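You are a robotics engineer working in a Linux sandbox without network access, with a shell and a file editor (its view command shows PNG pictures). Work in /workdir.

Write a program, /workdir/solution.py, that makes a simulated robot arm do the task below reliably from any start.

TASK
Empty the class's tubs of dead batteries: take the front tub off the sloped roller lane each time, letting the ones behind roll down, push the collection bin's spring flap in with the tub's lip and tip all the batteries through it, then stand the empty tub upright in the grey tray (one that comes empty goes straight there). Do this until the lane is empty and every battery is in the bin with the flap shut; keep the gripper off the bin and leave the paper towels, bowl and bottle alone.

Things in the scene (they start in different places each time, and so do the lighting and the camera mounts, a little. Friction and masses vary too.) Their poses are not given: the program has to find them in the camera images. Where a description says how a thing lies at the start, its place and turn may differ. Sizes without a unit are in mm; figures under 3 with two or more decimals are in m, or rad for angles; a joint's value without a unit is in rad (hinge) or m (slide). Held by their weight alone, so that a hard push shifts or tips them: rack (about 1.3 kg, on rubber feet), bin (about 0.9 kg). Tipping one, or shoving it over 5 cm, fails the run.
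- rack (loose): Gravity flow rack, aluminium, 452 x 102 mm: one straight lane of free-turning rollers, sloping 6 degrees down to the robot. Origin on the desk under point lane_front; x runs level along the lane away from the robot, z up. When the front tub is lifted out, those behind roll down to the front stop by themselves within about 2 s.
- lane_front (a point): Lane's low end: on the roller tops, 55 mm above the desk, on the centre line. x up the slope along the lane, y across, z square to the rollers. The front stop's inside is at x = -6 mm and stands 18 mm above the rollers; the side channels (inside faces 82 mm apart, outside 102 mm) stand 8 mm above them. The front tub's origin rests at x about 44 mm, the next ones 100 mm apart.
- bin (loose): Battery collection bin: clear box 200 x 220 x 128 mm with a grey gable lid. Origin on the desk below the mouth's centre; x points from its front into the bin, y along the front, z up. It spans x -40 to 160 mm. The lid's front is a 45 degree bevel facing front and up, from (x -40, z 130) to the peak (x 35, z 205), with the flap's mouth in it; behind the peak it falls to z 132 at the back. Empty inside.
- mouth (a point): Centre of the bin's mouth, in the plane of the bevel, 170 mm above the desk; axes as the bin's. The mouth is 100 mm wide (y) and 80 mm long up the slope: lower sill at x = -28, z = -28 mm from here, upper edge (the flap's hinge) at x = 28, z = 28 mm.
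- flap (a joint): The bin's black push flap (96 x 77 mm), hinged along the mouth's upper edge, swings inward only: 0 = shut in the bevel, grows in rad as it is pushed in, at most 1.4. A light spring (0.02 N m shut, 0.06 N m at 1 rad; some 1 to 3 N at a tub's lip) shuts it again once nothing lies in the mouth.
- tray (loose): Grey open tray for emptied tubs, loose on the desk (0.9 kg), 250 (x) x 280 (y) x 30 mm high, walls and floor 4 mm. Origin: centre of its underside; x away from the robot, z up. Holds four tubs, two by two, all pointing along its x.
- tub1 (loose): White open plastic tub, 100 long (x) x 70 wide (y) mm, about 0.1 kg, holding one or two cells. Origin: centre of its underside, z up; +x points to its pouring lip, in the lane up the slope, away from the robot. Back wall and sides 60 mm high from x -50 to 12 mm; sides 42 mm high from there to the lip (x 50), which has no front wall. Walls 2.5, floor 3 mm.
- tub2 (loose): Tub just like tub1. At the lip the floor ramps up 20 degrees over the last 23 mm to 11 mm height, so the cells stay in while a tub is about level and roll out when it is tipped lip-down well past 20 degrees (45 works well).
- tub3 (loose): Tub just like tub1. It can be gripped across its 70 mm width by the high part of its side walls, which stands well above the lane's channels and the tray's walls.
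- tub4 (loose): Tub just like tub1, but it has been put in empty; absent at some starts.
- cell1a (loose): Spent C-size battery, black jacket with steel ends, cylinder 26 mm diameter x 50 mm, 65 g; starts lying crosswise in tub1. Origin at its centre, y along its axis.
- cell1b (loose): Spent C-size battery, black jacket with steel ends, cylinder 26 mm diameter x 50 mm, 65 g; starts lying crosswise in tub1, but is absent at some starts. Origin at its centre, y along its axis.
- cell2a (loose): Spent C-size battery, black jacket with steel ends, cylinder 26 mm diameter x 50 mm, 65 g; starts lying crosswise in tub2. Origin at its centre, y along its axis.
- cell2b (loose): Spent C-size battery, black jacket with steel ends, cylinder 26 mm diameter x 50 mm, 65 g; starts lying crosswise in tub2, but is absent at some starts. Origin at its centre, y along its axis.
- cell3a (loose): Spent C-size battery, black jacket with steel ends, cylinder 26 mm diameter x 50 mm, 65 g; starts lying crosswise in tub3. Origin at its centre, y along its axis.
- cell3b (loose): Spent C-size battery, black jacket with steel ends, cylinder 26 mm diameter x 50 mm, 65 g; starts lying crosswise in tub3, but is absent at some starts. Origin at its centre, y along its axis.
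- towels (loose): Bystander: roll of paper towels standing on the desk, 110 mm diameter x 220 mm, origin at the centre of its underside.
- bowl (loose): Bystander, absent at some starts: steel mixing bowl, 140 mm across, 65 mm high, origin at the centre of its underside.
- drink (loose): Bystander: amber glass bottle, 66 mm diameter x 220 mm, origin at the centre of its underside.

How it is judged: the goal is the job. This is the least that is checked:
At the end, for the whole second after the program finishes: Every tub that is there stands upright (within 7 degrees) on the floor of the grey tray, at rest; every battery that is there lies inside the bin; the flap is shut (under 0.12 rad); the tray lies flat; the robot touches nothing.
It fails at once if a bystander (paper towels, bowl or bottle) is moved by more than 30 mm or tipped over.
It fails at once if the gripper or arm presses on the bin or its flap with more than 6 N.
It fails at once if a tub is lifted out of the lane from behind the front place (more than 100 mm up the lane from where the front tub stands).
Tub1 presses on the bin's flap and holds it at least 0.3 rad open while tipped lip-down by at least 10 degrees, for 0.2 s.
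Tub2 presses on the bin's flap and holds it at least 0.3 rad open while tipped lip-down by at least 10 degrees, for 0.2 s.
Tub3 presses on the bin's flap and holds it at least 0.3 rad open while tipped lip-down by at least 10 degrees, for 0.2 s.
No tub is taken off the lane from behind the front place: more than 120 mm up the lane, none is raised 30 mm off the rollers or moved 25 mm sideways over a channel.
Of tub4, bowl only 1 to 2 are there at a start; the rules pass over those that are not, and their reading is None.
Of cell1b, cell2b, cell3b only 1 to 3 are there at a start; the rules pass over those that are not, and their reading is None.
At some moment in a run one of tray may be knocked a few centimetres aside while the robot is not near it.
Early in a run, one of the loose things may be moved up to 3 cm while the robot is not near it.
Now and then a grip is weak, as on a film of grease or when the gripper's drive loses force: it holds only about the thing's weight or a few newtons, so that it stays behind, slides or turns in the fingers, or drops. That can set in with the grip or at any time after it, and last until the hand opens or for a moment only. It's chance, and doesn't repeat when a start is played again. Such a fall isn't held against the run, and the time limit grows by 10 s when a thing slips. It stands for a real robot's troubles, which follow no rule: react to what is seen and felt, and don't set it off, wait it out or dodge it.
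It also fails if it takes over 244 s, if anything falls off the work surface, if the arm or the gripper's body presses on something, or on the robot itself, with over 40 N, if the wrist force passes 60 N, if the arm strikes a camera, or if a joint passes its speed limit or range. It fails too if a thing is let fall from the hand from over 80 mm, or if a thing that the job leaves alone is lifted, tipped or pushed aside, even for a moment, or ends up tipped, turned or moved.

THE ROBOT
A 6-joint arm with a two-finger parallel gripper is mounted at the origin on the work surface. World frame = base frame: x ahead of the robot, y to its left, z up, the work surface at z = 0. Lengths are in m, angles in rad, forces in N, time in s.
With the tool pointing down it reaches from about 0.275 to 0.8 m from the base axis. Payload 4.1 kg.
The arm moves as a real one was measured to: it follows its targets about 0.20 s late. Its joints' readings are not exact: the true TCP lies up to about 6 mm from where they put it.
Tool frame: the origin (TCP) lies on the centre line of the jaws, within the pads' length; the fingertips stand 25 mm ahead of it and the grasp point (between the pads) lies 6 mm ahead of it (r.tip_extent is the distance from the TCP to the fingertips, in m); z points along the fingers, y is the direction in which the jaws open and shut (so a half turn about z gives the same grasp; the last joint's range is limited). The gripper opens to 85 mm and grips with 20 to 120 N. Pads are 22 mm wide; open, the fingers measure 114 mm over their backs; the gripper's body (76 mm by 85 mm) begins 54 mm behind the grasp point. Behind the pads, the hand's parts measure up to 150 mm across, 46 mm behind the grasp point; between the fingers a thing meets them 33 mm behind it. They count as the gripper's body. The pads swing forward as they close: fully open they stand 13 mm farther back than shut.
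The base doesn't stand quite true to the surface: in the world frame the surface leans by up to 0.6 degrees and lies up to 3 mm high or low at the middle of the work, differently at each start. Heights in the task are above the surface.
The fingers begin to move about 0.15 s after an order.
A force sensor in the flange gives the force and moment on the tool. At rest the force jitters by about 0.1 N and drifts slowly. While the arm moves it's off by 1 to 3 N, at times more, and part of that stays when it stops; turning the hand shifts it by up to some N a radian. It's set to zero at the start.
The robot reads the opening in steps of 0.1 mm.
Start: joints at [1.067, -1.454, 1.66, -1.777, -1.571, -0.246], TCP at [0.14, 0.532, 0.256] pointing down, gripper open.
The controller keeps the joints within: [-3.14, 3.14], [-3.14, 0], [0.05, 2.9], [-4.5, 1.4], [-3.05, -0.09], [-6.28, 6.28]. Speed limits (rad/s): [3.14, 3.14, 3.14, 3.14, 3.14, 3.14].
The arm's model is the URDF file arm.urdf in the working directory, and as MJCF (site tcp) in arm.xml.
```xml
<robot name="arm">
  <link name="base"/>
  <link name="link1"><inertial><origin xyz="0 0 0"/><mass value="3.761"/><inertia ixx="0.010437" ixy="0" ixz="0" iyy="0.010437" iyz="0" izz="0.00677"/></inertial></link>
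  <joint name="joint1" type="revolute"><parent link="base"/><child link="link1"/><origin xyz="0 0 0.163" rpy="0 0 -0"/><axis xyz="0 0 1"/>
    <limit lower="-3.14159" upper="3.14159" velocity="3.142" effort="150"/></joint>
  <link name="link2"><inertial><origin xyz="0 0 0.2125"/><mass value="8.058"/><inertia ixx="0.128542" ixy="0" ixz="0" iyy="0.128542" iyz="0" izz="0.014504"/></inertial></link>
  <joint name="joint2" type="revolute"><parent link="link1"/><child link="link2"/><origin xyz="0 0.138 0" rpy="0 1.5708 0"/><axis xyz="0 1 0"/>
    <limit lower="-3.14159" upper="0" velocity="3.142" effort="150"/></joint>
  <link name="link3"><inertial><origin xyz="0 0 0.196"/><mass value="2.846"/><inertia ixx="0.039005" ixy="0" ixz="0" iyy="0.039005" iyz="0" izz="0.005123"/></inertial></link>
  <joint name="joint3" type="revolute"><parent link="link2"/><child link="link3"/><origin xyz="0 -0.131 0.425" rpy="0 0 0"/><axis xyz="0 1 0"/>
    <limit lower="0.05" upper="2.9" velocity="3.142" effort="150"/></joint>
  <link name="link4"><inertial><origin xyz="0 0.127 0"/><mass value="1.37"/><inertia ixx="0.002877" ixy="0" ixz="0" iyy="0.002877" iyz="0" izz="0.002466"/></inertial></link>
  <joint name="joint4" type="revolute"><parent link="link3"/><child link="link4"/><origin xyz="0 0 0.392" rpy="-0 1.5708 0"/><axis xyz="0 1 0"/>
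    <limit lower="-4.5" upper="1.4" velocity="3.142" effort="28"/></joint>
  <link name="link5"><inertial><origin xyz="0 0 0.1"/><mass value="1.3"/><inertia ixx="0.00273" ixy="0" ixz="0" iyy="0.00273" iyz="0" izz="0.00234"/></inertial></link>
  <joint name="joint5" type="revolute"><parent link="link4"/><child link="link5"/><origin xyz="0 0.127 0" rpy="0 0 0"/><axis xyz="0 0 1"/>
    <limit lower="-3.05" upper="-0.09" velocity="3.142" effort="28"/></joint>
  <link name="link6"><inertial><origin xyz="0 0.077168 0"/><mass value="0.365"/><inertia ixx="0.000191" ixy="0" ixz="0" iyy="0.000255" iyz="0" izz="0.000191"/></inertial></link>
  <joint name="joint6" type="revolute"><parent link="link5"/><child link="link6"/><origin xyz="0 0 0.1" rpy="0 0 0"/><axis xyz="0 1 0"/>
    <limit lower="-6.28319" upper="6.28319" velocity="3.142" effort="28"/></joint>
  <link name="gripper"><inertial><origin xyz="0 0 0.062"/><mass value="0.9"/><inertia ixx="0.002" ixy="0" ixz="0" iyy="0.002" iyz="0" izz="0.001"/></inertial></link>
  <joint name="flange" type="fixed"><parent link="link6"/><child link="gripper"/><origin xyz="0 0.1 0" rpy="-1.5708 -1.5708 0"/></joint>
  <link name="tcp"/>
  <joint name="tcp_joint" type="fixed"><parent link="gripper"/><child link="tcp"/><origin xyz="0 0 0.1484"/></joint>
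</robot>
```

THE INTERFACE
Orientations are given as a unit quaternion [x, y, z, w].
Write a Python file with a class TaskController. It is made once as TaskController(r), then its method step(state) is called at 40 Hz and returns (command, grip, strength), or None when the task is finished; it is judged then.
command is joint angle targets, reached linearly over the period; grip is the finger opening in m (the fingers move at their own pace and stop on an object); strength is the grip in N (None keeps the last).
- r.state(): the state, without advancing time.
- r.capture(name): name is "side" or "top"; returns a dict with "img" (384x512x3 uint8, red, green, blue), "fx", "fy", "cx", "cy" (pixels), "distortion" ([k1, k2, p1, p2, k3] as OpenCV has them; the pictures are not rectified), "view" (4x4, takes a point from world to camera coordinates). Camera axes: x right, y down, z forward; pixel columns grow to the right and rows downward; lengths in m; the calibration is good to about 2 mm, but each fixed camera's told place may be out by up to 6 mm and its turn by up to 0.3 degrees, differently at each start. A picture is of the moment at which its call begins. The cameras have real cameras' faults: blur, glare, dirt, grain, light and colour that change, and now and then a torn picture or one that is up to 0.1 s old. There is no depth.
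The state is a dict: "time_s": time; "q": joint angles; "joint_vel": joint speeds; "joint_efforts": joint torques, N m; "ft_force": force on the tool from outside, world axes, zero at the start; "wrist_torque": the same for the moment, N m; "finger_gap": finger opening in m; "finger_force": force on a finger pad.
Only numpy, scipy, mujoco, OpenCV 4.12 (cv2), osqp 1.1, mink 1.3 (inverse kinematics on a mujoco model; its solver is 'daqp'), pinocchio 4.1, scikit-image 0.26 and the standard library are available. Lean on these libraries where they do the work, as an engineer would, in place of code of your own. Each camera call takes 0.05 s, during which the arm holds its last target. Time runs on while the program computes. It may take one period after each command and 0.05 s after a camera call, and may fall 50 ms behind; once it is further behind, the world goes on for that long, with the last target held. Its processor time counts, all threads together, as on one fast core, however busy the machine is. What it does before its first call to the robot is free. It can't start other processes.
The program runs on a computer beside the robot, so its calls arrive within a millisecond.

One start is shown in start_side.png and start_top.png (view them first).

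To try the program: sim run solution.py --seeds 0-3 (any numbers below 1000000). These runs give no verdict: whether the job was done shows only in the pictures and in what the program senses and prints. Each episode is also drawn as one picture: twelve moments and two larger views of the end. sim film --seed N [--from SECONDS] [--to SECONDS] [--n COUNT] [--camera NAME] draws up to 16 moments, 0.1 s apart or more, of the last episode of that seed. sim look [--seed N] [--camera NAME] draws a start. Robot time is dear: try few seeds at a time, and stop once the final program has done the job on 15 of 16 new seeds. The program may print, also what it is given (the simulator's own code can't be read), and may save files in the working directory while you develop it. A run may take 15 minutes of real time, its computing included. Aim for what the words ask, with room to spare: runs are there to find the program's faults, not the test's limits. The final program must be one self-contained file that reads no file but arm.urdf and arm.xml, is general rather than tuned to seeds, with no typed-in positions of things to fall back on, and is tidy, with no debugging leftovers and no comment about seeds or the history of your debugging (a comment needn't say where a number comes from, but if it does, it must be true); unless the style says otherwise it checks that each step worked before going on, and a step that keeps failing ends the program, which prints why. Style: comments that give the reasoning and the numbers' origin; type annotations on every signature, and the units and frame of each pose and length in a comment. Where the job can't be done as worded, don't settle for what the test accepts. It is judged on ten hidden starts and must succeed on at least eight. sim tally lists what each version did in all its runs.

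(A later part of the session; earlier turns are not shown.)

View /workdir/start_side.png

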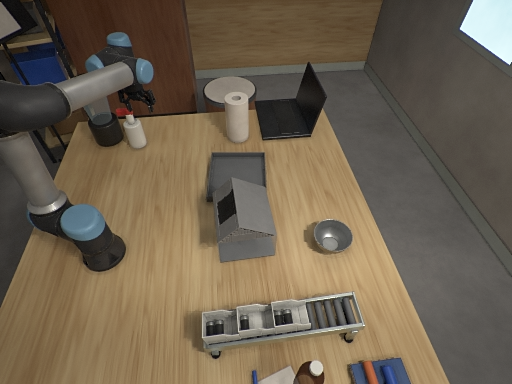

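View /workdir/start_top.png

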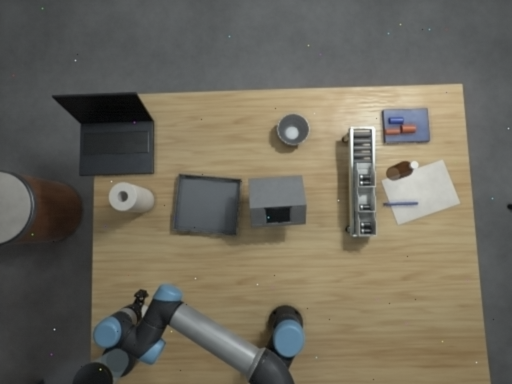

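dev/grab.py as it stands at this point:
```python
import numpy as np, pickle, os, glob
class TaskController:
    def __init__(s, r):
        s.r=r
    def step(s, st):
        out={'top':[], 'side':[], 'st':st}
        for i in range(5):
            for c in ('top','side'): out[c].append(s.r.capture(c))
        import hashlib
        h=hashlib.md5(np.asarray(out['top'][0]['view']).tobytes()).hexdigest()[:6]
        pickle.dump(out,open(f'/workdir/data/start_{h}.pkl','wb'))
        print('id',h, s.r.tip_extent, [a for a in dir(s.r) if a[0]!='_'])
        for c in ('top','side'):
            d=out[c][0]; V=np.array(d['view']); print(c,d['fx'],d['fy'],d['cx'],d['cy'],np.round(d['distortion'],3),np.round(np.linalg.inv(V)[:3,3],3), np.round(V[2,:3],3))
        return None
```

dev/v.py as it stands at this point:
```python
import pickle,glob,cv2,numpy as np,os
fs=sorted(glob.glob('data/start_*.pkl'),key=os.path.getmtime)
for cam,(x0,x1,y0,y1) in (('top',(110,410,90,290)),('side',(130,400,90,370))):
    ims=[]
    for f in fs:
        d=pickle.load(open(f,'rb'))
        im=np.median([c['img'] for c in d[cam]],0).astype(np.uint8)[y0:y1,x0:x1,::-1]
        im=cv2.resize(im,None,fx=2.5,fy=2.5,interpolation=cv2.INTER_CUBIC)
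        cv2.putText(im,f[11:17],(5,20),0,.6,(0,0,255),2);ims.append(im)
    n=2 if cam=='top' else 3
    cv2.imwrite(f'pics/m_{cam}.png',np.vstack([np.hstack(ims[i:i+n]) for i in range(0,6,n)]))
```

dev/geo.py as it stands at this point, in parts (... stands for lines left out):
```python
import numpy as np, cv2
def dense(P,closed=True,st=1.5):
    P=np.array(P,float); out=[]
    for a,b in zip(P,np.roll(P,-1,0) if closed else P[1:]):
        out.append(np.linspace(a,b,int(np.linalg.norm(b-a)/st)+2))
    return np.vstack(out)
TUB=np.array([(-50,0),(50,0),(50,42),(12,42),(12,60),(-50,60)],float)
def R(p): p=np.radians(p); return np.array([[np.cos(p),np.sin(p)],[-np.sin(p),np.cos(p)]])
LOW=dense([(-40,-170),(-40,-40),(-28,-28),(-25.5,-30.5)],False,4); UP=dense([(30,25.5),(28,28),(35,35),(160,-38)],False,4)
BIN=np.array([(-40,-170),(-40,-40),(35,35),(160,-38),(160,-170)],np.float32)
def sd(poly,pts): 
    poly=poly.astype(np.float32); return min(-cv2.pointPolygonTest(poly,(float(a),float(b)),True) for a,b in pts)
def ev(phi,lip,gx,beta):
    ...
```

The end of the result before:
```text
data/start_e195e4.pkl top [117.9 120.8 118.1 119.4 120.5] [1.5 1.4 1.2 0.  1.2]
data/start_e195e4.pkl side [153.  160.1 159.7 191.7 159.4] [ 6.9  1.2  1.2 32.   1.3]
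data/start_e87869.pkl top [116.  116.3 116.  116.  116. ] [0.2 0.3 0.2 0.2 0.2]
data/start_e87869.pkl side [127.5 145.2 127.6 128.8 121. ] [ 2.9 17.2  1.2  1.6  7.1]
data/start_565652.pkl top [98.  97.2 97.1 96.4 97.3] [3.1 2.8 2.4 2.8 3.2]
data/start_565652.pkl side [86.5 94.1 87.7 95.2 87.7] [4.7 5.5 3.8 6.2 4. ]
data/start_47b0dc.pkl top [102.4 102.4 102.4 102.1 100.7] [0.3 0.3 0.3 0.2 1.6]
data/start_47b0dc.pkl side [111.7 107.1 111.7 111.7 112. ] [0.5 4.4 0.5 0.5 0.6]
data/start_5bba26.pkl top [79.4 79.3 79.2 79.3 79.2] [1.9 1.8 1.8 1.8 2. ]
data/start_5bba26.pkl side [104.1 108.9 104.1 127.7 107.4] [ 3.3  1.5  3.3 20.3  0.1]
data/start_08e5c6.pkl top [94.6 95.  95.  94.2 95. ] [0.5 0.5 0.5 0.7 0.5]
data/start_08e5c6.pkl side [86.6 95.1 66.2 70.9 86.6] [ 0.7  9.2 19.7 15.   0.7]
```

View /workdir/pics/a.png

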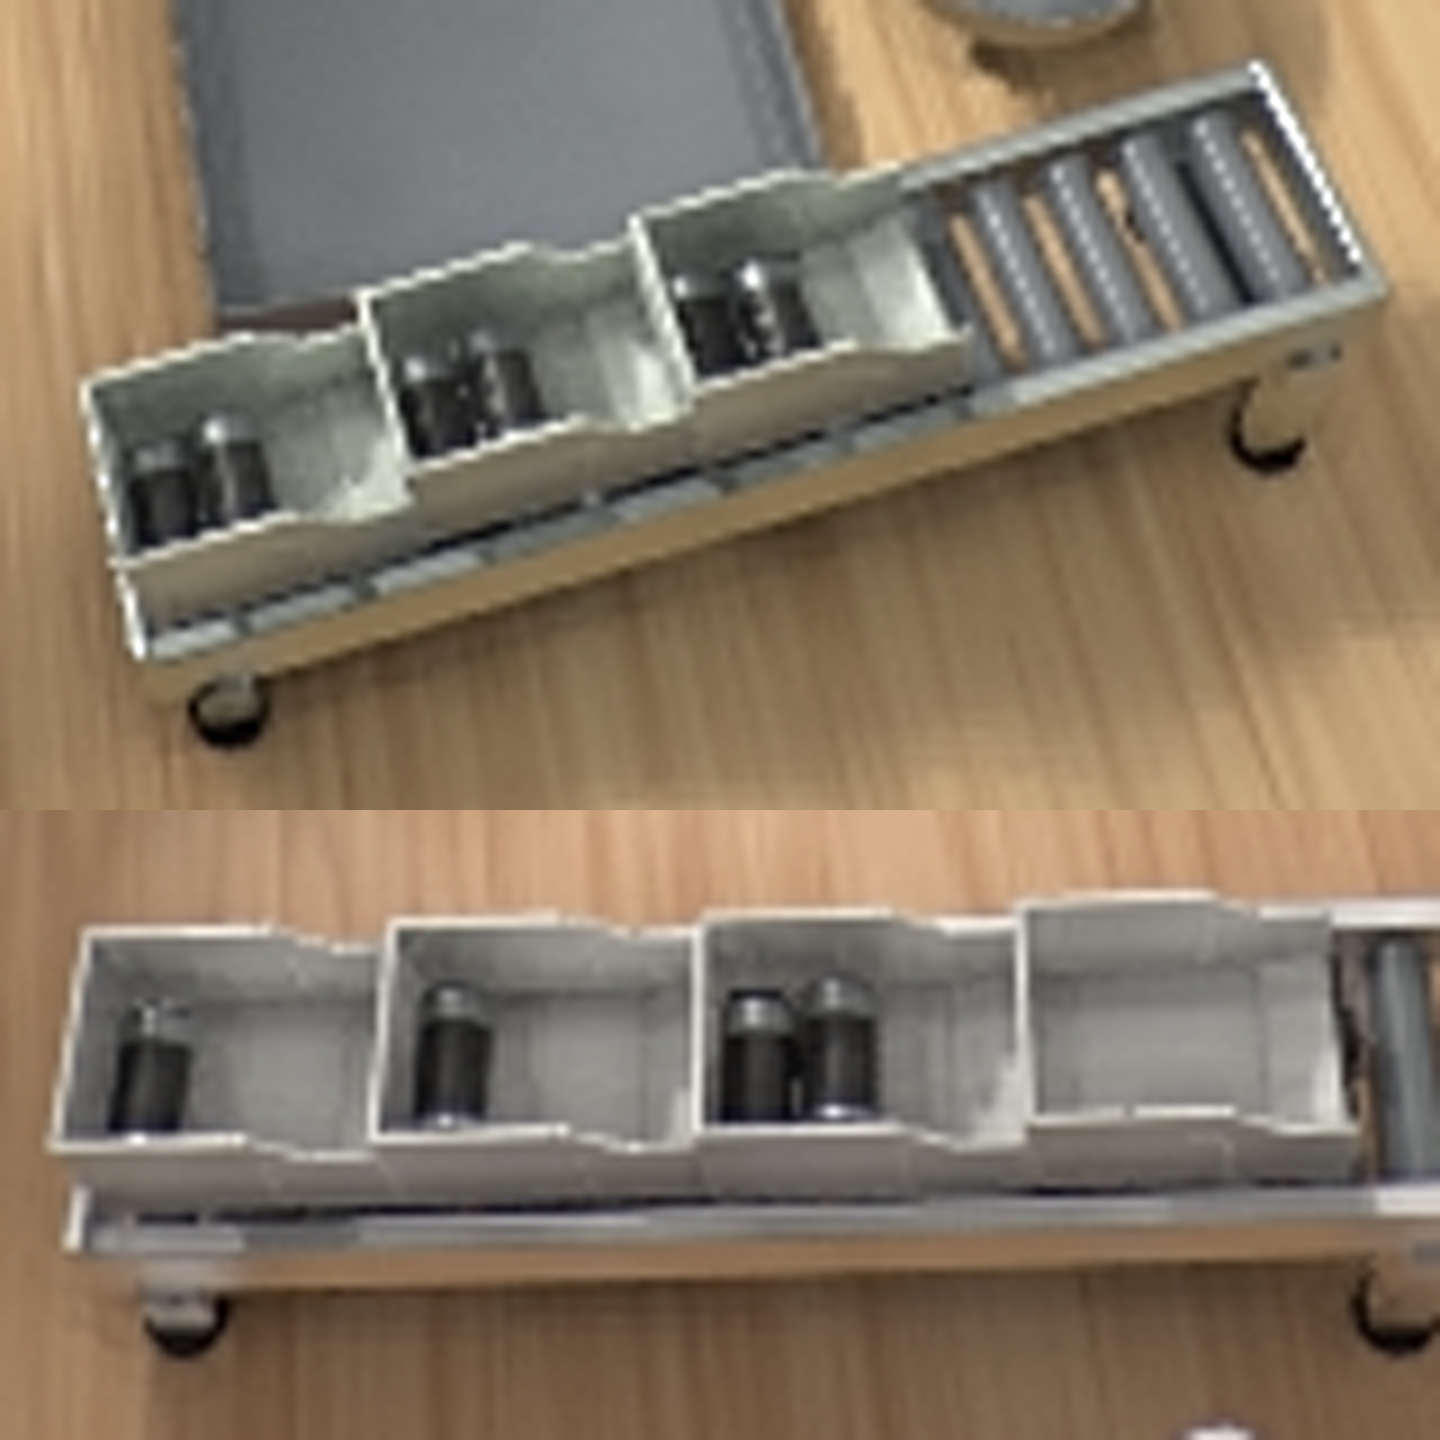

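```bash
cd /workdir; cat > dev/vis.py <<'E'
from __future__ import annotations
import itertools
from dataclasses import dataclass, field
import cv2, numpy as np
from scipy.spatial.transform import Rotation
cv2.setNumThreads(1)
MM=1e-3
def pose(x=0.,y=0.,z=0.,roll=0.,pitch=0.,yaw=0.):
    return poses(np.array([[x,y,z,roll,pitch,yaw]],float))[0]
def poses(v):
    T=np.tile(np.eye(4),(len(v),1,1)); T[:,:3,3]=v[:,:3]; T[:,:3,:3]=Rotation.from_euler('xyz',v[:,3:]).as_matrix(); return T
def coords(T): return np.r_[T[:3,3],Rotation.from_matrix(T[:3,:3]).as_euler('xyz')]
def apply(T,p): return np.asarray(p)@T[:3,:3].T+T[:3,3]
inv=np.linalg.inv
def box(lo,hi,frame=np.eye(4)):
    lo,hi=np.array(lo)*MM,np.array(hi)*MM
    return frame@pose(*(lo+hi)/2)@np.diag([*(hi-lo)/2,1])
def hidden(points,eye,boxes):
    if not len(boxes): return np.zeros(len(points),bool)
    B=inv(np.array(boxes)); ray=eye-points; ray/=np.linalg.norm(ray,axis=1,keepdims=True)
    o=(points+ray*0.006)@B[:,:3,:3].transpose(0,2,1)+B[:,None,:3,3]; d=ray@B[:,:3,:3].transpose(0,2,1)+1e-9
    a,b=(-1-o)/d,(1-o)/d
    return (np.minimum(a,b).max(2).clip(0)<np.maximum(a,b).min(2)).any(0)
STEP,RIM=0,1
@dataclass
class Shape:
    points:np.ndarray; tangents:np.ndarray; kinds:np.ndarray; boxes:list
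    def subset(s,k): return Shape(s.points[k],s.tangents[k],s.kinds[k],s.boxes)
    def moved(s,T): return Shape(apply(T,s.points),s.tangents@T[:3,:3].T,s.kinds,[T@b for b in s.boxes])
    def __add__(s,o): return Shape(np.vstack([s.points,o.points]),np.vstack([s.tangents,o.tangents]),np.r_[s.kinds,o.kinds],s.boxes+o.boxes)
def outline(lines,boxes,spacing):
    P,Tn,K=[],[],[]
    for kind,line in lines:
        line=np.array(line,float)
        for a,b in zip(line,line[1:]):
            L=np.linalg.norm(b-a); n=max(1,round(L/spacing))
            for f in (np.arange(n)+.5)/n: P.append((a+f*(b-a))*MM);Tn.append((b-a)/L);K.append(kind)
    return Shape(np.array(P),np.array(Tn),np.array(K),boxes)
def rect(x0,x1,y,z0,z1=None):
    z1=z0 if z1 is None else z1
    return [(x0,-y,z0),(x1,-y,z1),(x1,y,z1),(x0,y,z0),(x0,-y,z0)]
def mirrored(kind,line): return [(kind,line),(kind,[(x,-y,z) for x,y,z in line])]
TUB=outline(mirrored(RIM,[(-49,0,60),(-49,34,60),(12,34,60),(30,34,42),(50,34,42)])
   +mirrored(STEP,[(-50,0,0),(-50,35,0),(50,35,0),(50,35,42)])+mirrored(STEP,[(-50,35,0),(-50,35,60)])+[(STEP,[(50,-33,11),(50,33,11)])],
   [box((-50,32,0),(20,35,59)),box((-50,-35,0),(20,-32,59)),box((20,32,0),(50,35,41)),box((20,-35,0),(50,-32,41)),box((-50,-35,0),(-47,35,59)),box((-50,-35,0),(50,35,3))],6)
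TRAY=outline([(STEP,rect(-125,125,140,30)),(STEP,rect(-125,125,140,0)),(STEP,rect(-121,121,136,4))],
   [box((-125,-140,0),(125,140,3)),box((-125,-140,0),(-121,140,29)),box((121,-140,0),(125,140,29)),box((-125,-140,0),(125,-136,29)),box((-125,136,0),(125,140,29))],14)
BIN=outline([(STEP,rect(-40,35,110,130,205)),(STEP,[(35,-110,205),(160,-110,132),(160,110,132),(35,110,205)]),(STEP,rect(-40,160,110,2))]+2*[(STEP,rect(-28,28,50,142,198))],
   [box((0,-110,-4),(106,110,-1),pose(-.04,0,.13,pitch=-np.pi/4)),box((0,-110,-4),(145,110,-1),pose(.035,0,.205,pitch=np.arctan2(73,125)))],12)
LANE=pose(z=.055,pitch=-np.radians(6))
RACK=outline(mirrored(STEP,[(-10,0,18),(-10,51,18)])+mirrored(STEP,[(-10,51,8),(442,51,8)])+mirrored(STEP,[(-6,41,8),(438,41,8)])+[(STEP,[(442,-51,18),(442,51,18)])],
   [box((-10,41,-25),(442,51,7)),box((-10,-51,-25),(442,-41,7)),box((-10,-41,-25),(442,41,-1))],12).moved(LANE)
def lane_place(i): return LANE@pose(.044+.1*i)
class View:
    def __init__(s,shots):
        c=shots[0]; s.K=np.array([[c['fx'],0,c['cx']],[0,c['fy'],c['cy']],[0,0,1]])
        img=np.median([x['img'] for x in shots],0).astype(np.float32)
        s.rgb=cv2.undistort(img,s.K,np.array(c['distortion']))
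        s.P=s.K@np.array(c['view'])[:3]; s.eye=inv(np.array(c['view']))[:3,3]
        lg=np.log(s.rgb+12)
        s.light=lg.mean(2); s.warm=lg[...,0]-lg[...,2]
        s._f={}
    def project(s,p):
        h=p@s.P[:,:3].T+s.P[:,3]; return h[...,:2]/h[...,2:]
    def features(s,blur):
        if blur not in s._f:
            if 0 not in s._f:
                step=0
                for ch,w in ((s.light,1),(s.warm,2)):
                    g=cv2.GaussianBlur(ch,(0,0),.6)*w
                    step=step+(cv2.Scharr(g,-1,1,0)/32+1j*cv2.Scharr(g,-1,0,1)/32)**2
                m=np.sqrt(np.abs(step))+1e-6; step=step/m/(m+.08)
                g=cv2.GaussianBlur(s.light,(0,0),.6)
                xx,yy,xy=(cv2.Sobel(g,-1,*d)/4 for d in ((2,0),(0,2),(1,1)))
                rim=-(xx-yy+2j*xy)*(xx+yy<0); rim=rim/(np.abs(rim)+.12)
                s._f[0]=[np.dstack([f.real,f.imag]).astype(np.float32) for f in (step,rim)]
            s._f[blur]=[cv2.GaussianBlur(f,(0,0),blur) if blur else f for f in s._f[0]]
        return s._f[blur]
    def visible(s,shape,T,boxes):
        w=shape.moved(T); return shape.subset(~hidden(w.points,s.eye,w.boxes+boxes))
    def match(s,shape,Ts,blur):
        M=(s.P@Ts).astype(np.float32)
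        h=M@np.c_[shape.points,np.ones(len(shape.points))].T.astype(np.float32); d=M[:,:,:3]@shape.tangents.T.astype(np.float32)
        u,v=h[:,0]/h[:,2],h[:,1]/h[:,2]; tu,tv=d[:,0]-u*d[:,2],d[:,1]-v*d[:,2]; n=tu*tu+tv*tv+1e-9
        out=np.zeros_like(u)
        for kind,f in enumerate(s.features(blur)):
            k=shape.kinds==kind
            if k.any():
                a=cv2.remap(f,np.ascontiguousarray(u[:,k]),np.ascontiguousarray(v[:,k]),cv2.INTER_LINEAR)
                out[:,k]=(a[...,0]*(tv*tv-tu*tu)[:,k]-a[...,1]*(2*tu*tv)[:,k])/n[:,k]
        return out
def fit(views,shape,T0,span,step,boxes=[],blur=1.):
    """grid then pattern search"""
    span=np.array(span,float); step=np.where(span>0,step,0.)
    def score(vs,parts,b):
        Ts=T0@poses(vs); return sum(v.match(p,Ts,b).sum(1) for v,p in zip(views,parts) if len(p.points))/max(1,sum(len(p.points) for p in parts))
    parts=[v.visible(shape,T0,boxes) for v in views]
    grid=np.array(list(itertools.product(*[np.linspace(-a,a,2*int(np.ceil(a/b))+1) if a else [0] for a,b in zip(span,step)])))
    best=grid[np.argmax(score(grid,parts,blur))]
    parts=[v.visible(shape,T0@pose(*best),boxes) for v in views]
    pat=np.array(list(itertools.product(*[(0,-1,1) if a else (0,) for a in span])))
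    for sc in (.6,.5,.4,.3,.2,.12,.06):
        c=best+pat*step*sc; s=score(c,parts,.5); best=c[np.argmax(s)]
    return T0@pose(*best),float(s.max())
def find(views,shape,boxes=[],n=6):
    xs,ys=np.arange(.22,.75,.012),np.arange(-.62,.62,.012)
    yaws=np.radians(np.arange(-35,36,5))
    parts=[v.visible(shape,pose(.5),[]).subset(slice(None,None,2)) for v in views]
    xy=np.array(list(itertools.product(xs,ys))); S=[]
    for yaw in yaws:
        Ts=np.tile(pose(yaw=yaw),(len(xy),1,1)); Ts[:,:2,3]=xy
        S.append(sum(v.match(p,Ts,1.6).mean(1) for v,p in zip(views,parts)))
    S=np.array(S); s=S.max(0); out=[]
    for _ in range(n):
        i=np.argmax(s); out.append(fit(views,shape,pose(*xy[i],yaw=yaws[S[:,i].argmax()]),(.015,.015,0,0,0,.09),(.005,.005,0,0,0,.03),boxes))
        s[np.linalg.norm(xy-xy[i],axis=1)<.03]=-9
    out.sort(key=lambda a:-a[1])
    return out
E
cat > dev/t1.py <<'E'
import sys,pickle,glob,os,time; sys.path.insert(0,'dev')
from vis import *
fs=sorted(glob.glob('data/start_*.pkl'),key=os.path.getmtime)
LOADED=RACK+TUB.moved(lane_place(0))+TUB.moved(lane_place(1))+TUB.moved(lane_place(2))
ims=[]
for f in fs:
    d=pickle.load(open(f,'rb')); V=[View(d[c][:3]) for c in ('side','top')]
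    F=5; o=[cv2.resize(v.rgb[...,::-1].astype(np.uint8),None,fx=F,fy=F,interpolation=cv2.INTER_CUBIC) for v in V]; boxes=[]
    print(f)
    for name,sh in (('rack',LOADED),('bin',BIN),('tray',TRAY)):
        t=time.time(); r=find(V,sh,boxes); T=r[0][0]
        per=[fit([v],sh,T,(.012,.012,0,0,0,.03),(.003,.003,0,0,0,.015),boxes) for v in V]
        print(' ',name,coords(T)[[0,1,5]].round(3),[(round(a[1],2),int(1000*np.linalg.norm(a[0][:2,3]-T[:2,3]))) for a in r[:4]],'| side,top',[round(p[1],2) for p in per],'top-side',((coords(per[1][0])-coords(per[0][0]))[[0,1,5]]*1000).round(1),round(time.time()-t,2))
        for v,im,(Tp,_) in zip(V,o,per):
            p=v.visible(sh,Tp,boxes)
            for u,k in zip(v.project(apply(Tp,p.points)),p.kinds): cv2.circle(im,tuple(int(a) for a in (u+.5)*F),1,(0,0,255) if k else (0,255,0),-1)
        boxes=boxes+sh.moved(T).boxes
    cv2.imwrite('pics/o_'+f[11:17]+'.png',np.hstack([o[0][90*F:360*F,150*F:380*F],o[1][50*F:320*F,130*F:400*F]]))
E
python dev/t1.py
```

```text
data/start_47b0dc.pkl
  rack [ 0.317 -0.296 -0.124] [(0.36, 0), (0.35, 0), (0.29, 10), (0.29, 99)] | side,top [0.42, 0.39] top-side [ 6.3  5.3 -3.3] 4.94
  bin [0.453 0.395 0.108] [(0.5, 0), (0.48, 3), (0.25, 60), (0.22, 56)] | side,top [0.61, 0.49] top-side [ 9.2 -2.7  4.5] 1.29
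  tray [ 0.413  0.095 -0.121] [(0.64, 0), (0.63, 2), (0.56, 9), (0.52, 17)] | side,top [0.72, 0.6] top-side [ 7.1  0.9 -5.4] 0.85
data/start_5bba26.pkl
  rack [ 0.396 -0.315 -0.093] [(0.39, 0), (0.36, 5), (0.32, 7), (0.27, 100)] | side,top [0.42, 0.37] top-side [ 0.3  2.9 -8.1] 4.65
  bin [ 0.508  0.412 -0.083] [(0.57, 0), (0.47, 9), (0.46, 10), (0.34, 58)] | side,top [0.6, 0.58] top-side [ 3.5 -3.9 -8.1] 1.77
  tray [ 0.527  0.106 -0.079] [(0.67, 0), (0.64, 4), (0.53, 16), (0.43, 283)] | side,top [0.7, 0.64] top-side [ 1.  -3.4 -3. ] 1.48
data/start_e87869.pkl
  rack [ 0.445 -0.212  0.107] [(0.34, 0), (0.34, 0), (0.3, 22), (0.21, 102)] | side,top [0.45, 0.41] top-side [-5.  17.3  0.3] 5.23
  bin [0.56  0.389 0.017] [(0.44, 0), (0.42, 9), (0.24, 45), (0.22, 43)] | side,top [0.56, 0.53] top-side [-5.2 16.5  3. ] 1.89
  tray [0.599 0.032 0.009] [(0.59, 0), (0.58, 0), (0.57, 13), (0.48, 2)] | side,top [0.69, 0.64] top-side [-4.1 18.   6.6] 1.09
data/start_08e5c6.pkl
  rack [ 0.346 -0.321  0.018] [(0.4, 0), (0.31, 9), (0.28, 100), (0.27, 15)] | side,top [0.45, 0.36] top-side [-1.8  2.5 -7.8] 4.08
  bin [ 0.439  0.282 -0.053] [(0.63, 0), (0.55, 7), (0.25, 58), (0.23, 98)] | side,top [0.65, 0.62] top-side [-2.4  2.5  3.9] 1.85
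  tray [ 0.501 -0.09   0.007] [(0.66, 0), (0.63, 4), (0.59, 7), (0.58, 16)] | side,top [0.67, 0.65] top-side [-0.5 -2.3 -4.5] 1.47
data/start_565652.pkl
  rack [ 0.379 -0.229 -0.106] [(0.39, 0), (0.39, 1), (0.28, 100), (0.25, 99)] | side,top [0.41, 0.38] top-side [-1.7  1.  -3. ] 4.46
  bin [ 0.556  0.412 -0.051] [(0.56, 0), (0.46, 9), (0.42, 10), (0.27, 59)] | side,top [0.59, 0.55] top-side [  1.7  -3.  -10.8] 1.82
  tray [ 0.491  0.076 -0.004] [(0.66, 0), (0.62, 5), (0.55, 9), (0.55, 10)] | side,top [0.68, 0.65] top-side [1.3 0.2 0.9] 1.5
data/start_e195e4.pkl
  rack [ 0.348 -0.315 -0.055] [(0.33, 0), (0.33, 3), (0.28, 100), (0.23, 12)] | side,top [0.41, 0.38] top-side [-1.5  8.4 -5.4] 4.97
  bin [ 0.452  0.103 -0.094] [(0.56, 0), (0.46, 7), (0.24, 59), (0.14, 198)] | side,top [0.54, 0.58] top-side [ 1.9 -1.9 -0.3] 1.82
  tray [ 0.389  0.409 -0.057] [(0.62, 0), (0.61, 1), (0.52, 18), (0.46, 11)] | side,top [0.67, 0.57] top-side [  1.8  -2.4 -15. ] 1.48
```

View /workdir/pics/o_e87869.png

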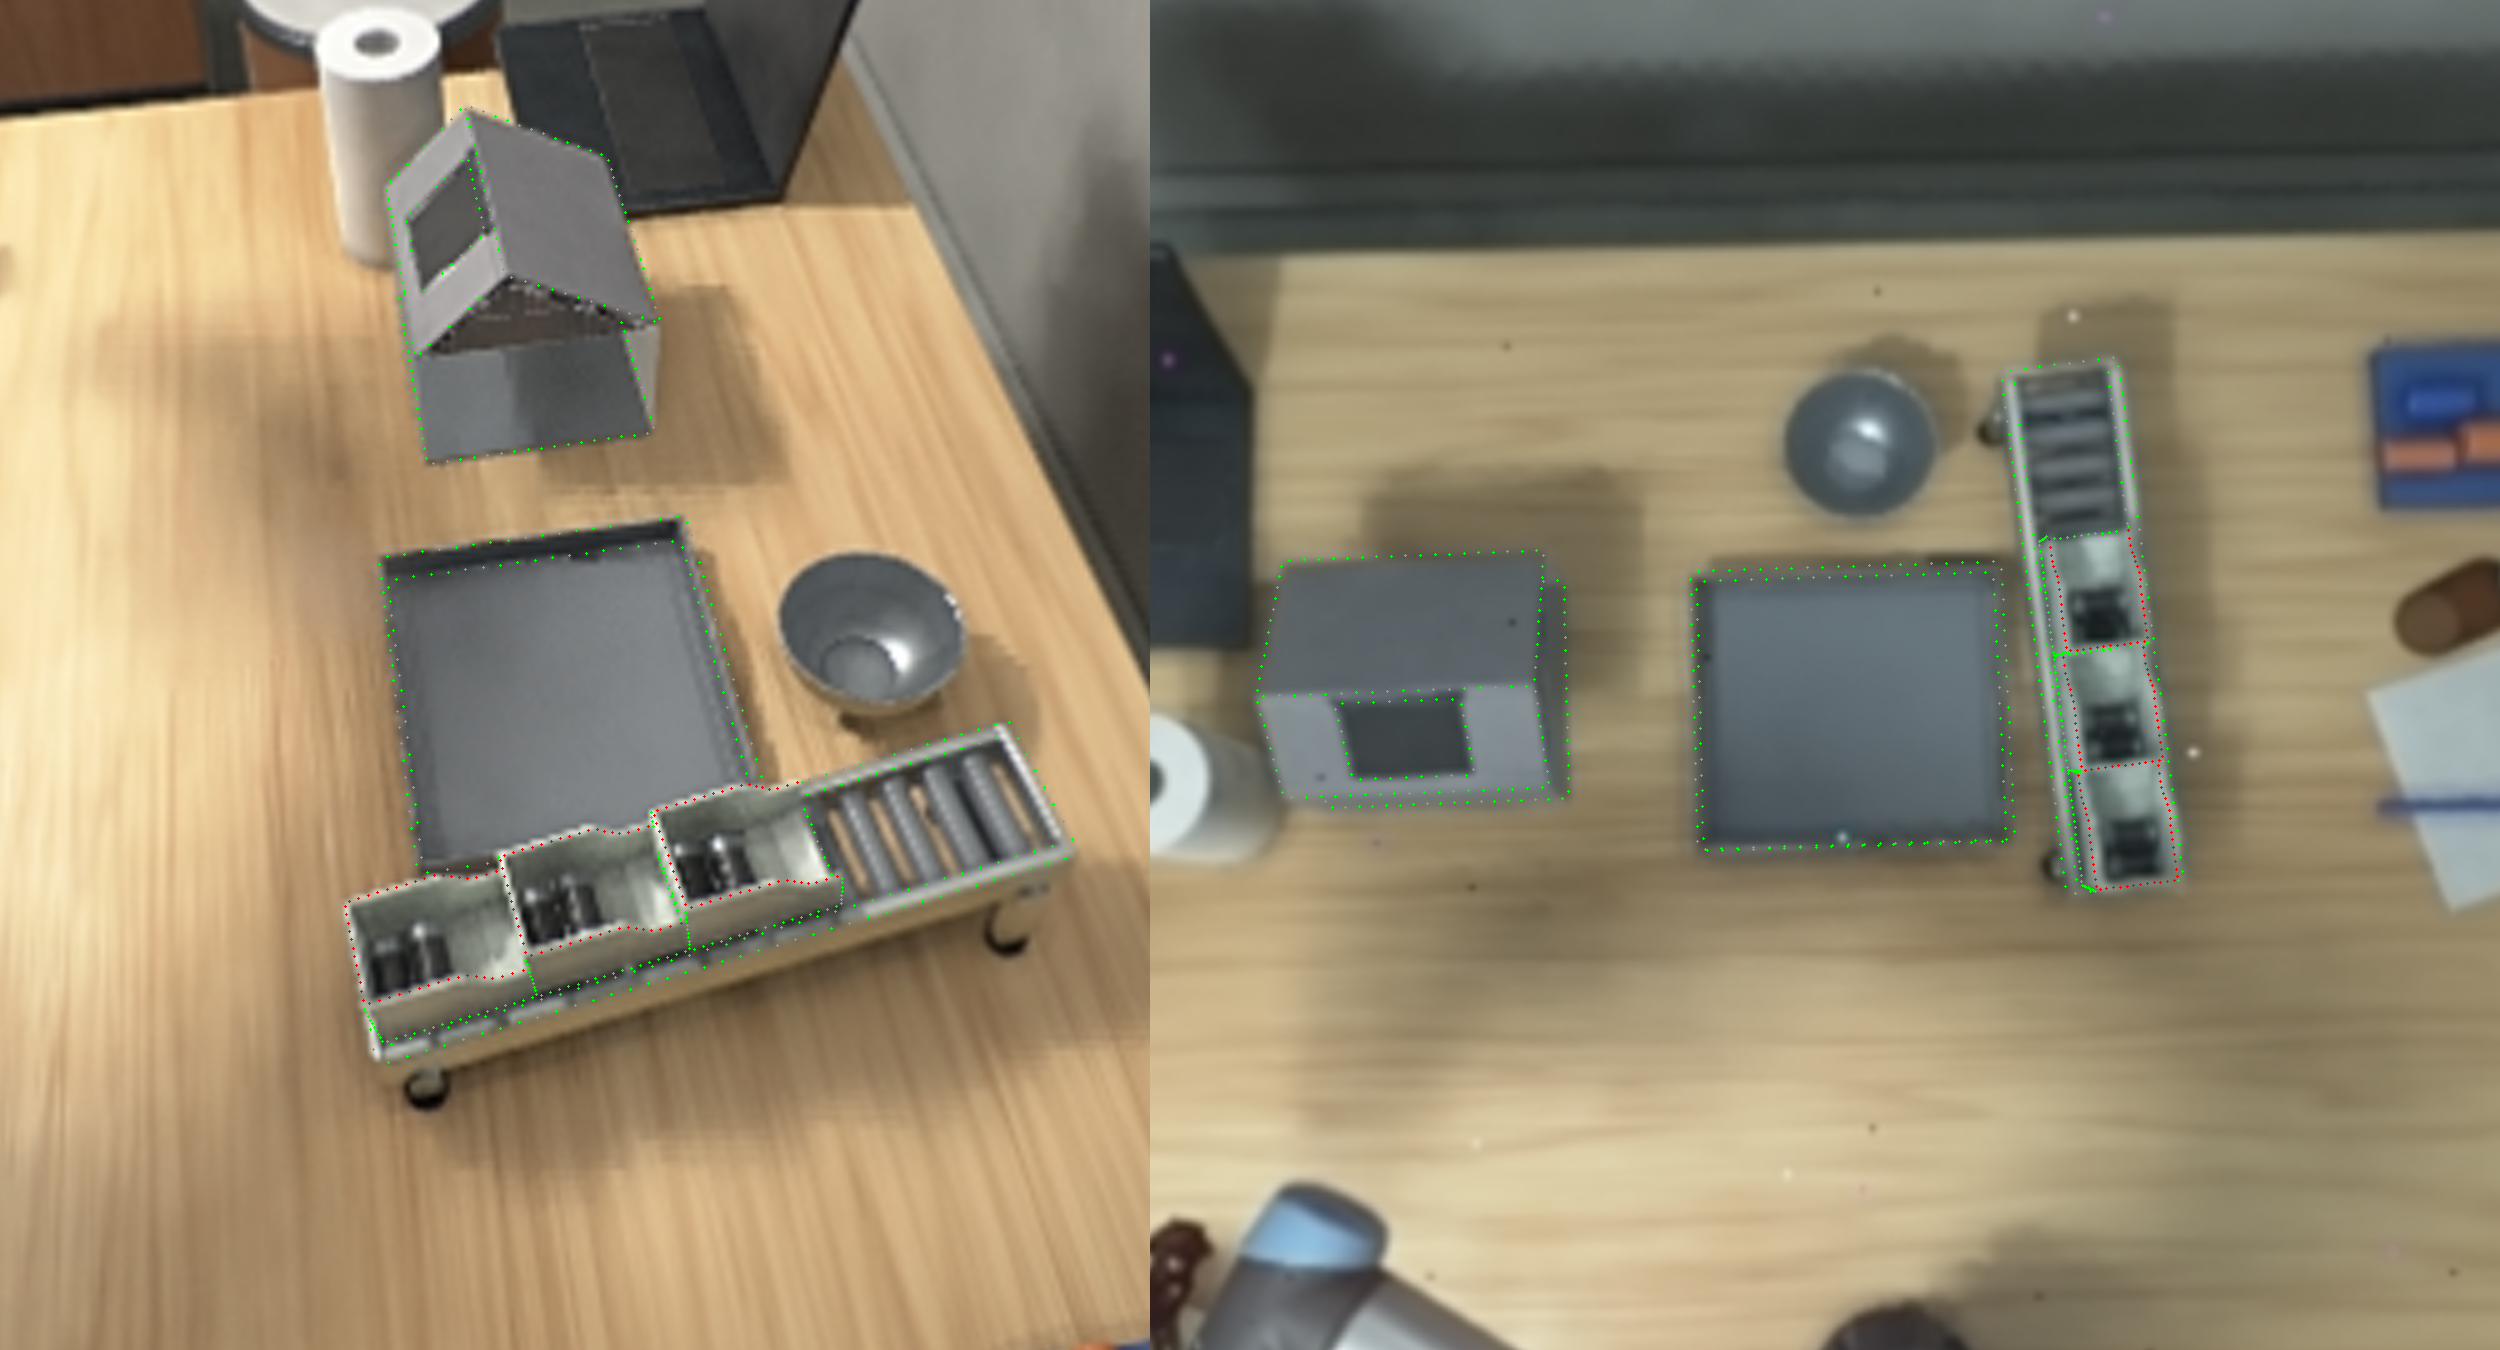

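```bash
cd /workdir; sed -i 's/range(5)/range(3)/' dev/grab.py; sim run dev/grab.py --seeds 6-19 | grep -E "^seed|id " | paste - - | awk '{print $2,$7}' | tr '\n' ' '; export OMP_NUM_THREADS=1 OPENBLAS_NUM_THREADS=1; python dev/t1.py | cut -c1-170
```

```bash
cd /workdir; sed -i 's/(50,42),(12,42),(12,60),(-50,60)/(50,42),(30,42),(12,60),(-50,60)/' dev/geo.py; cat > dev/geo2.py <<'E'
import sys; sys.path.insert(0,'dev')
from geo import *
for phi in (45,52,60):
    print('phi',phi,'cells: min(clear sill, clear top, clear gripper)/gap'); xs=range(0,40,4); print('    ',*['%7d'%x for x in xs])
    for z in range(-8,-50,-3):
        r=[ev(phi,(x,z),-15,10) for x in xs]
        print('%4d'%z,*['%3d/%2d%s'%(min(a[:3]),a[4],'!' if a[3]>78 else ' ') for a in r])
E
python dev/geo2.py
```

```text
6: 84231c 7: d721f6 8: 7a01da 9: d8808b 10: eea4ed 11: b7c470 12: 96d87a 13: 2183a2 14: 233547 15: 29bdb4 16: 8b55d0 17: 52c3d7 18: b864f8 19: e3ce14 data/start_47b0dc.pkl
  rack [ 0.317 -0.296 -0.124] [(0.36, 0), (0.35, 0), (0.29, 10), (0.29, 99)] | side,top [0.42, 0.39] top-side [ 6.3  5.3 -3.3] 3.64
  bin [0.453 0.395 0.108] [(0.5, 0), (0.48, 3), (0.25, 60), (0.22, 56)] | side,top [0.61, 0.49] top-side [ 9.2 -2.7  4.5] 1.76
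  tray [ 0.413  0.095 -0.121] [(0.64, 0), (0.63, 2), (0.56, 9), (0.52, 17)] | side,top [0.72, 0.6] top-side [ 7.1  0.9 -5.4] 1.46
data/start_5bba26.pkl
  rack [ 0.396 -0.315 -0.093] [(0.39, 0), (0.36, 5), (0.32, 7), (0.27, 100)] | side,top [0.42, 0.37] top-side [ 0.3  2.9 -8.1] 4.11
  bin [ 0.508  0.412 -0.083] [(0.57, 0), (0.47, 9), (0.46, 10), (0.34, 58)] | side,top [0.6, 0.58] top-side [ 3.5 -3.9 -8.1] 1.13
  tray [ 0.527  0.106 -0.079] [(0.67, 0), (0.64, 4), (0.53, 16), (0.43, 283)] | side,top [0.7, 0.64] top-side [ 1.  -3.4 -3. ] 1.12
data/start_e87869.pkl
  rack [ 0.445 -0.212  0.107] [(0.34, 0), (0.34, 0), (0.3, 22), (0.21, 102)] | side,top [0.45, 0.41] top-side [-5.  17.3  0.3] 3.95
  bin [0.56  0.389 0.017] [(0.44, 0), (0.42, 9), (0.24, 45), (0.22, 43)] | side,top [0.56, 0.53] top-side [-5.2 16.5  3. ] 1.23
  tray [0.599 0.032 0.009] [(0.59, 0), (0.58, 0), (0.57, 13), (0.48, 2)] | side,top [0.69, 0.64] top-side [-4.1 18.   6.6] 0.98
data/start_08e5c6.pkl
  rack [ 0.346 -0.321  0.018] [(0.4, 0), (0.31, 9), (0.28, 100), (0.27, 15)] | side,top [0.45, 0.36] top-side [-1.8  2.5 -7.8] 4.19
  bin [ 0.439  0.282 -0.053] [(0.63, 0), (0.55, 7), (0.25, 58), (0.23, 98)] | side,top [0.65, 0.62] top-side [-2.4  2.5  3.9] 1.33
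  tray [ 0.501 -0.09   0.007] [(0.66, 0), (0.63, 4), (0.59, 7), (0.58, 16)] | side,top [0.67, 0.65] top-side [-0.5 -2.3 -4.5] 0.98
data/start_565652.pkl
  rack [ 0.379 -0.229 -0.106] [(0.39, 0), (0.39, 1), (0.28, 100), (0.25, 99)] | side,top [0.41, 0.38] top-side [-1.7  1.  -3. ] 3.88
  bin [ 0.556  0.412 -0.051] [(0.56, 0), (0.46, 9), (0.42, 10), (0.27, 59)] | side,top [0.59, 0.55] top-side [  1.7  -3.  -10.8] 1.47
  tray [ 0.491  0.076 -0.004] [(0.66, 0), (0.62, 5), (0.55, 9), (0.55, 10)] | side,top [0.68, 0.65] top-side [1.3 0.2 0.9] 0.9
data/start_e195e4.pkl
  rack [ 0.348 -0.315 -0.055] [(0.33, 0), (0.33, 3), (0.28, 100), (0.23, 12)] | side,top [0.41, 0.38] top-side [-1.5  8.4 -5.4] 3.37
  bin [ 0.452  0.103 -0.094] [(0.56, 0), (0.46, 7), (0.24, 59), (0.14, 198)] | side,top [0.54, 0.58] top-side [ 1.9 -1.9 -0.3] 1.18
  tray [ 0.389  0.409 -0.057] [(0.62, 0), (0.61, 1), (0.52, 18), (0.46, 11)] | side,top [0.67, 0.57] top-side [  1.8  -2.4 -15. ] 0.92
data/start_84231c.pkl
  rack [ 0.345 -0.319 -0.041] [(0.35, 0), (0.35, 0), (0.31, 4), (0.26, 99)] | side,top [0.44, 0.33] top-side [-1.5 -6.2  1.2] 3.71
  bin [ 0.443  0.053 -0.007] [(0.52, 0), (0.26, 56), (0.24, 57), (0.19, 93)] | side,top [0.58, 0.6] top-side [ -4.3 -10.5   7.5] 1.57
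  tray [0.483 0.365 0.082] [(0.64, 0), (0.57, 10), (0.56, 9), (0.35, 282)] | side,top [0.68, 0.65] top-side [-6.6 -7.6  6.9] 1.52
data/start_7a01da.pkl
  rack [ 0.359 -0.338  0.061] [(0.32, 0), (0.3, 4), (0.27, 99), (0.22, 98)] | side,top [0.38, 0.32] top-side [2.5 5.5 1.2] 3.64
  bin [ 0.497 -0.098  0.003] [(0.59, 0), (0.55, 4), (0.28, 30), (0.28, 58)] | side,top [0.6, 0.6] top-side [ 2.8  3.4 12. ] 1.5
  tray [ 0.427  0.22  -0.054] [(0.6, 0), (0.59, 1), (0.58, 10), (0.44, 13)] | side,top [0.59, 0.67] top-side [ 7.2 10.8 13.5] 1.31
data/start_d721f6.pkl
  rack [ 0.403 -0.225 -0.065] [(0.39, 0), (0.33, 8), (0.3, 12), (0.25, 101)] | side,top [0.37, 0.41] top-side [ 2.  -0.9 -6.3] 4.41
  bin [0.52  0.366 0.142] [(0.56, 0), (0.51, 7), (0.46, 11), (0.26, 49)] | side,top [0.6, 0.6] top-side [  2.5 -10.7   3. ] 1.59
  tray [ 0.477  0.063 -0.048] [(0.68, 0), (0.63, 5), (0.61, 9), (0.57, 10)] | side,top [0.69, 0.68] top-side [ 2.  -3.8 -2.7] 1.26
data/start_d8808b.pkl
  rack [ 0.441 -0.238  0.059] [(0.35, 0), (0.35, 0), (0.31, 4), (0.25, 100)] | side,top [0.41, 0.37] top-side [ 8.7  1.1 -1.8] 4.2
  bin [0.562 0.007 0.162] [(0.49, 0), (0.23, 58), (0.23, 62), (0.2, 58)] | side,top [0.55, 0.56] top-side [12.8 -0.1  1.5] 1.62
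  tray [ 0.493  0.32  -0.094] [(0.56, 0), (0.51, 6), (0.51, 6), (0.49, 13)] | side,top [0.68, 0.58] top-side [13.5  3.4  2.1] 1.25
data/start_2183a2.pkl
  rack [ 0.342 -0.327 -0.061] [(0.35, 0), (0.32, 6), (0.28, 106), (0.28, 12)] | side,top [0.44, 0.39] top-side [ 8.4  4.6 -1.8] 3.2
  bin [ 0.425  0.383 -0.114] [(0.51, 0), (0.5, 3), (0.3, 62), (0.29, 65)] | side,top [0.64, 0.49] top-side [10.4 -3.1 12.3] 1.19
  tray [0.435 0.042 0.071] [(0.61, 0), (0.54, 7), (0.53, 8), (0.51, 11)] | side,top [0.69, 0.6] top-side [11.4  0.  -0.9] 0.9
data/start_eea4ed.pkl
  rack [ 0.388 -0.204 -0.089] [(0.35, 0), (0.32, 5), (0.28, 10), (0.26, 100)] | side,top [0.37, 0.39] top-side [ 0.5 -3.7 -6.6] 3.49
  bin [0.446 0.377 0.137] [(0.51, 0), (0.47, 9), (0.42, 10), (0.21, 60)] | side,top [0.57, 0.61] top-side [  3.9 -14.8   6. ] 1.17
  tray [ 0.475  0.026 -0.038] [(0.59, 0), (0.57, 8), (0.53, 6), (0.45, 12)] | side,top [0.56, 0.65] top-side [ 2.5 -9.5 -3.6] 0.91
data/start_96d87a.pkl
  rack [ 0.302 -0.302 -0.07 ] [(0.4, 0), (0.37, 4), (0.31, 8), (0.29, 11)] | side,top [0.47, 0.36] top-side [ 3.4  2.1 -9.6] 4.12
  bin [ 0.47   0.382 -0.081] [(0.52, 0), (0.42, 15), (0.26, 56), (0.15, 900)] | side,top [0.58, 0.58] top-side [ 9.7 -0.2 -8.1] 1.96
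  tray [0.429 0.092 0.02 ] [(0.62, 0), (0.6, 3), (0.59, 4), (0.59, 6)] | side,top [0.62, 0.68] top-side [ 7.5  8.4 -4.2] 1.52
data/start_b7c470.pkl
  rack [ 0.328 -0.349 -0.114] [(0.31, 0), (0.29, 2), (0.27, 9), (0.23, 99)] | side,top [0.41, 0.27] top-side [-7.   4.2 -6.3] 4.36
  bin [ 0.464 -0.098 -0.054] [(0.51, 0), (0.26, 56), (0.23, 60), (0.22, 64)] | side,top [0.63, 0.47] top-side [-7.  -0.9  2.7] 1.15
  tray [ 0.425  0.204 -0.002] [(0.61, 0), (0.57, 6), (0.56, 9), (0.48, 11)] | side,top [0.66, 0.6] top-side [-5.8  1.3 -6.3] 0.93
data/start_8b55d0.pkl
  rack [ 0.416 -0.246 -0.043] [(0.35, 0), (0.35, 0), (0.25, 13), (0.24, 99)] | side,top [0.42, 0.37] top-side [-5.9 -4.2 -0.6] 4.02
  bin [0.459 0.348 0.145] [(0.56, 0), (0.56, 1), (0.25, 56), (0.23, 56)] | side,top [0.57, 0.57] top-side [-2.1 -4.5  6. ] 1.18
  tray [ 0.552 -0.012  0.049] [(0.61, 0), (0.58, 6), (0.55, 6), (0.41, 395)] | side,top [0.62, 0.61] top-side [-3.7  3.6 -3.9] 1.46
data/start_233547.pkl
  rack [ 0.397 -0.219  0.098] [(0.36, 0), (0.32, 101), (0.29, 19), (0.2, 100)] | side,top [0.42, 0.38] top-side [-2.1  7.  -1.8] 4.77
  bin [0.49  0.051 0.111] [(0.54, 0), (0.28, 54), (0.28, 57), (0.27, 60)] | side,top [0.57, 0.59] top-side [-1.1  8.   1.8] 1.47
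  tray [ 0.476  0.414 -0.096] [(0.56, 0), (0.56, 13), (0.52, 7), (0.34, 400)] | side,top [0.61, 0.61] top-side [-1.5 15.5  1.5] 1.5
data/start_29bdb4.pkl
  rack [ 0.429 -0.221 -0.091] [(0.35, 0), (0.34, 7), (0.33, 100), (0.33, 100)] | side,top [0.42, 0.38] top-side [1.4 7.3 2.1] 4.42
  bin [ 0.562  0.036 -0.004] [(0.55, 0), (0.27, 54), (0.26, 55), (0.2, 590)] | side,top [0.54, 0.58] top-side [ 0.6  4.3 13.8] 1.14
  tray [0.56  0.342 0.087] [(0.57, 0), (0.57, 1), (0.53, 19), (0.37, 363)] | side,top [0.56, 0.63] top-side [-2.4 10.6 -7.8] 0.91
data/start_52c3d7.pkl
  rack [ 0.349 -0.335 -0.032] [(0.3, 0), (0.27, 15), (0.25, 100), (0.24, 19)] | side,top [0.44, 0.34] top-side [-5.6 14.5 -7.2] 4.2
  bin [0.417 0.035 0.081] [(0.54, 0), (0.24, 59), (0.22, 56), (0.15, 330)] | side,top [0.56, 0.61] top-side [-3.7  6.6  7.5] 1.22
  tray [0.435 0.383 0.032] [(0.64, 0), (0.62, 5), (0.5, 15), (0.3, 78)] | side,top [0.67, 0.64] top-side [-4.8  6.2 -4.2] 0.88
data/start_b864f8.pkl
  rack [ 0.414 -0.226 -0.104] [(0.36, 0), (0.36, 0), (0.25, 101), (0.23, 99)] | side,top [0.39, 0.35] top-side [  2.1   0.6 -12.6] 3.81
  bin [ 0.566 -0.003  0.081] [(0.54, 0), (0.25, 60), (0.22, 59), (0.2, 630)] | side,top [0.56, 0.56] top-side [ 0.6 -6.7 -2.7] 1.09
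  tray [0.578 0.354 0.055] [(0.62, 0), (0.56, 11), (0.56, 8), (0.55, 7)] | side,top [0.64, 0.63] top-side [ 1.9 -7.4  6. ] 0.87
data/start_e3ce14.pkl
  rack [ 0.435 -0.202 -0.102] [(0.34, 0), (0.31, 101), (0.31, 11), (0.24, 56)] | side,top [0.41, 0.38] top-side [1.  7.9 0.3] 3.71
  bin [ 0.514 -0.003  0.062] [(0.58, 0), (0.53, 5), (0.29, 27), (0.28, 58)] | side,top [0.59, 0.61] top-side [2.4 5.1 3. ] 1.18
  tray [ 0.529  0.378 -0.011] [(0.6, 0), (0.59, 0), (0.55, 6), (0.53, 20)] | side,top [0.62, 0.63] top-side [ 1.8 12.9 15. ] 1.0
```

```text
phi 45 cells: min(clear sill, clear top, clear gripper)/gap
           0       4       8      12      16      20      24      28      32      36
  -8  13/11   11/18    8/24    5/28    2/30!   0/30!  -3/30!  -7/30! -11/29! -15/29!
 -11  16/13   13/19   10/24    7/27    4/29    0/30!  -3/30!  -7/30! -11/30! -15/29!
 -14  18/14   15/19   12/23    8/27    4/29    0/30!  -3/30!  -7/30! -11/30! -15/30!
 -17  16/15   16/19   12/23    8/26    4/28    0/30   -3/30!  -7/30! -11/30! -15/30!
 -20  14/16   16/20   12/23    8/26    4/28    0/29   -3/30!  -7/30! -11/30! -15/48!
 -23  12/16   15/20   12/23    8/25    4/27    0/29   -3/30   -7/30! -11/51! -15/51!
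 -26  10/17   13/20   12/23    8/25    4/27    0/28   -3/29   -7/54! -11/54! -15/54!
 -29   8/17   10/20   12/23    8/25    4/27    0/28   -3/29   -7/57! -11/57! -14/57!
 -32   5/18    8/20   11/22    8/25    4/26    0/28   -3/60!  -6/60!  -9/60! -12/60!
 -35   3/18    6/20    9/22    8/24    4/26    1/27   -1/60!  -4/61!  -7/62! -10/61!
 -38   1/18    4/20    7/22    9/24    6/26    2/27    0/45!  -2/57!  -5/60!  -8/61!
 -41   0/18    2/20    5/22    8/24    7/25    5/27    2/34    0/49!  -3/56!  -6/58!
 -44  -2/19    0/20    3/22    5/24    6/25    3/26    1/28   -1/42!  -3/51!  -5/55!
 -47  -4/19   -1/21    1/22    3/24    4/25    1/26   -1/27   -3/37   -6/46!  -7/51!
phi 52 cells: min(clear sill, clear top, clear gripper)/gap
           0       4       8      12      16      20      24      28      32      36
  -8  13/19   10/24    6/28    3/30    0/30!  -4/30!  -8/30! -12/29! -16/28! -20/28!
 -11  15/20   11/24    7/27    3/29    0/30   -4/30!  -8/30! -12/30! -16/29! -20/39!
 -14  14/21   10/24    6/27    2/29    0/30   -4/30!  -8/30! -12/30! -16/42! -20/42!
 -17  14/21   10/24    6/27    2/29   -1/30   -5/30   -9/30! -13/45! -17/45! -21/45!
 -20  14/21   10/24    6/27    2/28   -1/29   -5/30   -9/30! -13/48! -17/48! -21/48!
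 -23  13/22    9/24    5/26    1/28   -2/29   -6/30  -10/51! -13/51! -17/51! -21/51!
 -26  11/22    9/24    5/26    1/28   -2/29   -6/54! -10/54! -14/54! -18/54! -22/54!
 -29  10/22    9/24    5/26    1/27   -2/58!  -6/57! -10/57! -13/57! -17/57! -20/57!
 -32   8/22    8/24    4/26    0/27   -2/61!  -5/60!  -8/60! -12/60! -15/60! -18/60!
 -35   6/22    9/24    5/26    2/27    0/54!  -3/61!  -7/62! -10/61! -13/61! -16/61!
 -38   4/22    7/24    7/26    4/27    1/42   -2/56!  -5/60!  -8/61! -11/61! -14/62!
 -41   2/23    5/24    7/26    4/27    1/34   -1/49!  -3/56!  -6/59!  -9/60! -12/61!
 -44   0/23    3/24    5/25    2/27    0/30   -3/44   -3/52!  -4/56!  -7/59! -10/60!
 -47  -1/23    2/24    2/25    0/27   -2/27   -5/39   -6/48!  -5/53!  -7/56! -10/58!
phi 60 cells: min(clear sill, clear top, clear gripper)/gap
           0       4       8      12      16      20      24      28      32      36
  -8   9/25    6/28    2/30   -1/30   -5/30!  -9/30! -13/29! -17/36! -21/36! -23/36!
 -11   9/26    5/28    1/30   -2/30   -6/30  -10/30! -14/39! -17/39! -21/39! -23/39!
 -14   8/26    4/28    0/29   -3/30   -7/30  -10/42! -14/42! -18/42! -22/42! -25/42!
 -17   7/26    3/28    0/29   -3/30   -7/30  -11/45! -15/45! -19/45! -23/45! -26/45!
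 -20   6/26    2/28    0/29   -4/30   -8/49! -12/48! -16/48! -20/48! -24/48! -27/48!
 -23   6/26    2/27   -1/29   -5/53!  -9/52! -13/51! -17/51! -20/51! -24/51! -28/51!
 -26   5/26    1/27   -2/57!  -6/56! -10/55! -14/54! -17/54! -21/54! -25/54! -28/54!
 -29   4/26    0/27   -3/60!  -6/59! -10/58! -13/57! -17/57! -20/57! -23/57! -27/57!
 -32   5/26    1/27   -1/59!  -5/61!  -8/61! -12/60! -15/60! -19/59! -22/59! -25/59!
 -35   6/26    3/27    0/50   -3/59!  -7/61! -10/61! -14/61! -17/61! -20/60! -24/60!
 -38   5/26    2/27    0/43   -2/55!  -5/59!  -9/61! -12/61! -16/61! -19/61! -22/61!
 -41   2/26    0/27   -2/38   -3/50   -4/57!  -7/59! -11/61! -14/61! -17/62! -21/61!
 -44   0/26   -2/27   -4/35   -6/46   -4/53!  -6/57!  -9/59! -13/61! -16/61! -19/61!
 -47  -1/26   -4/27   -7/34   -8/43   -7/50!  -6/55!  -8/58! -11/59! -14/60! -18/61!
```

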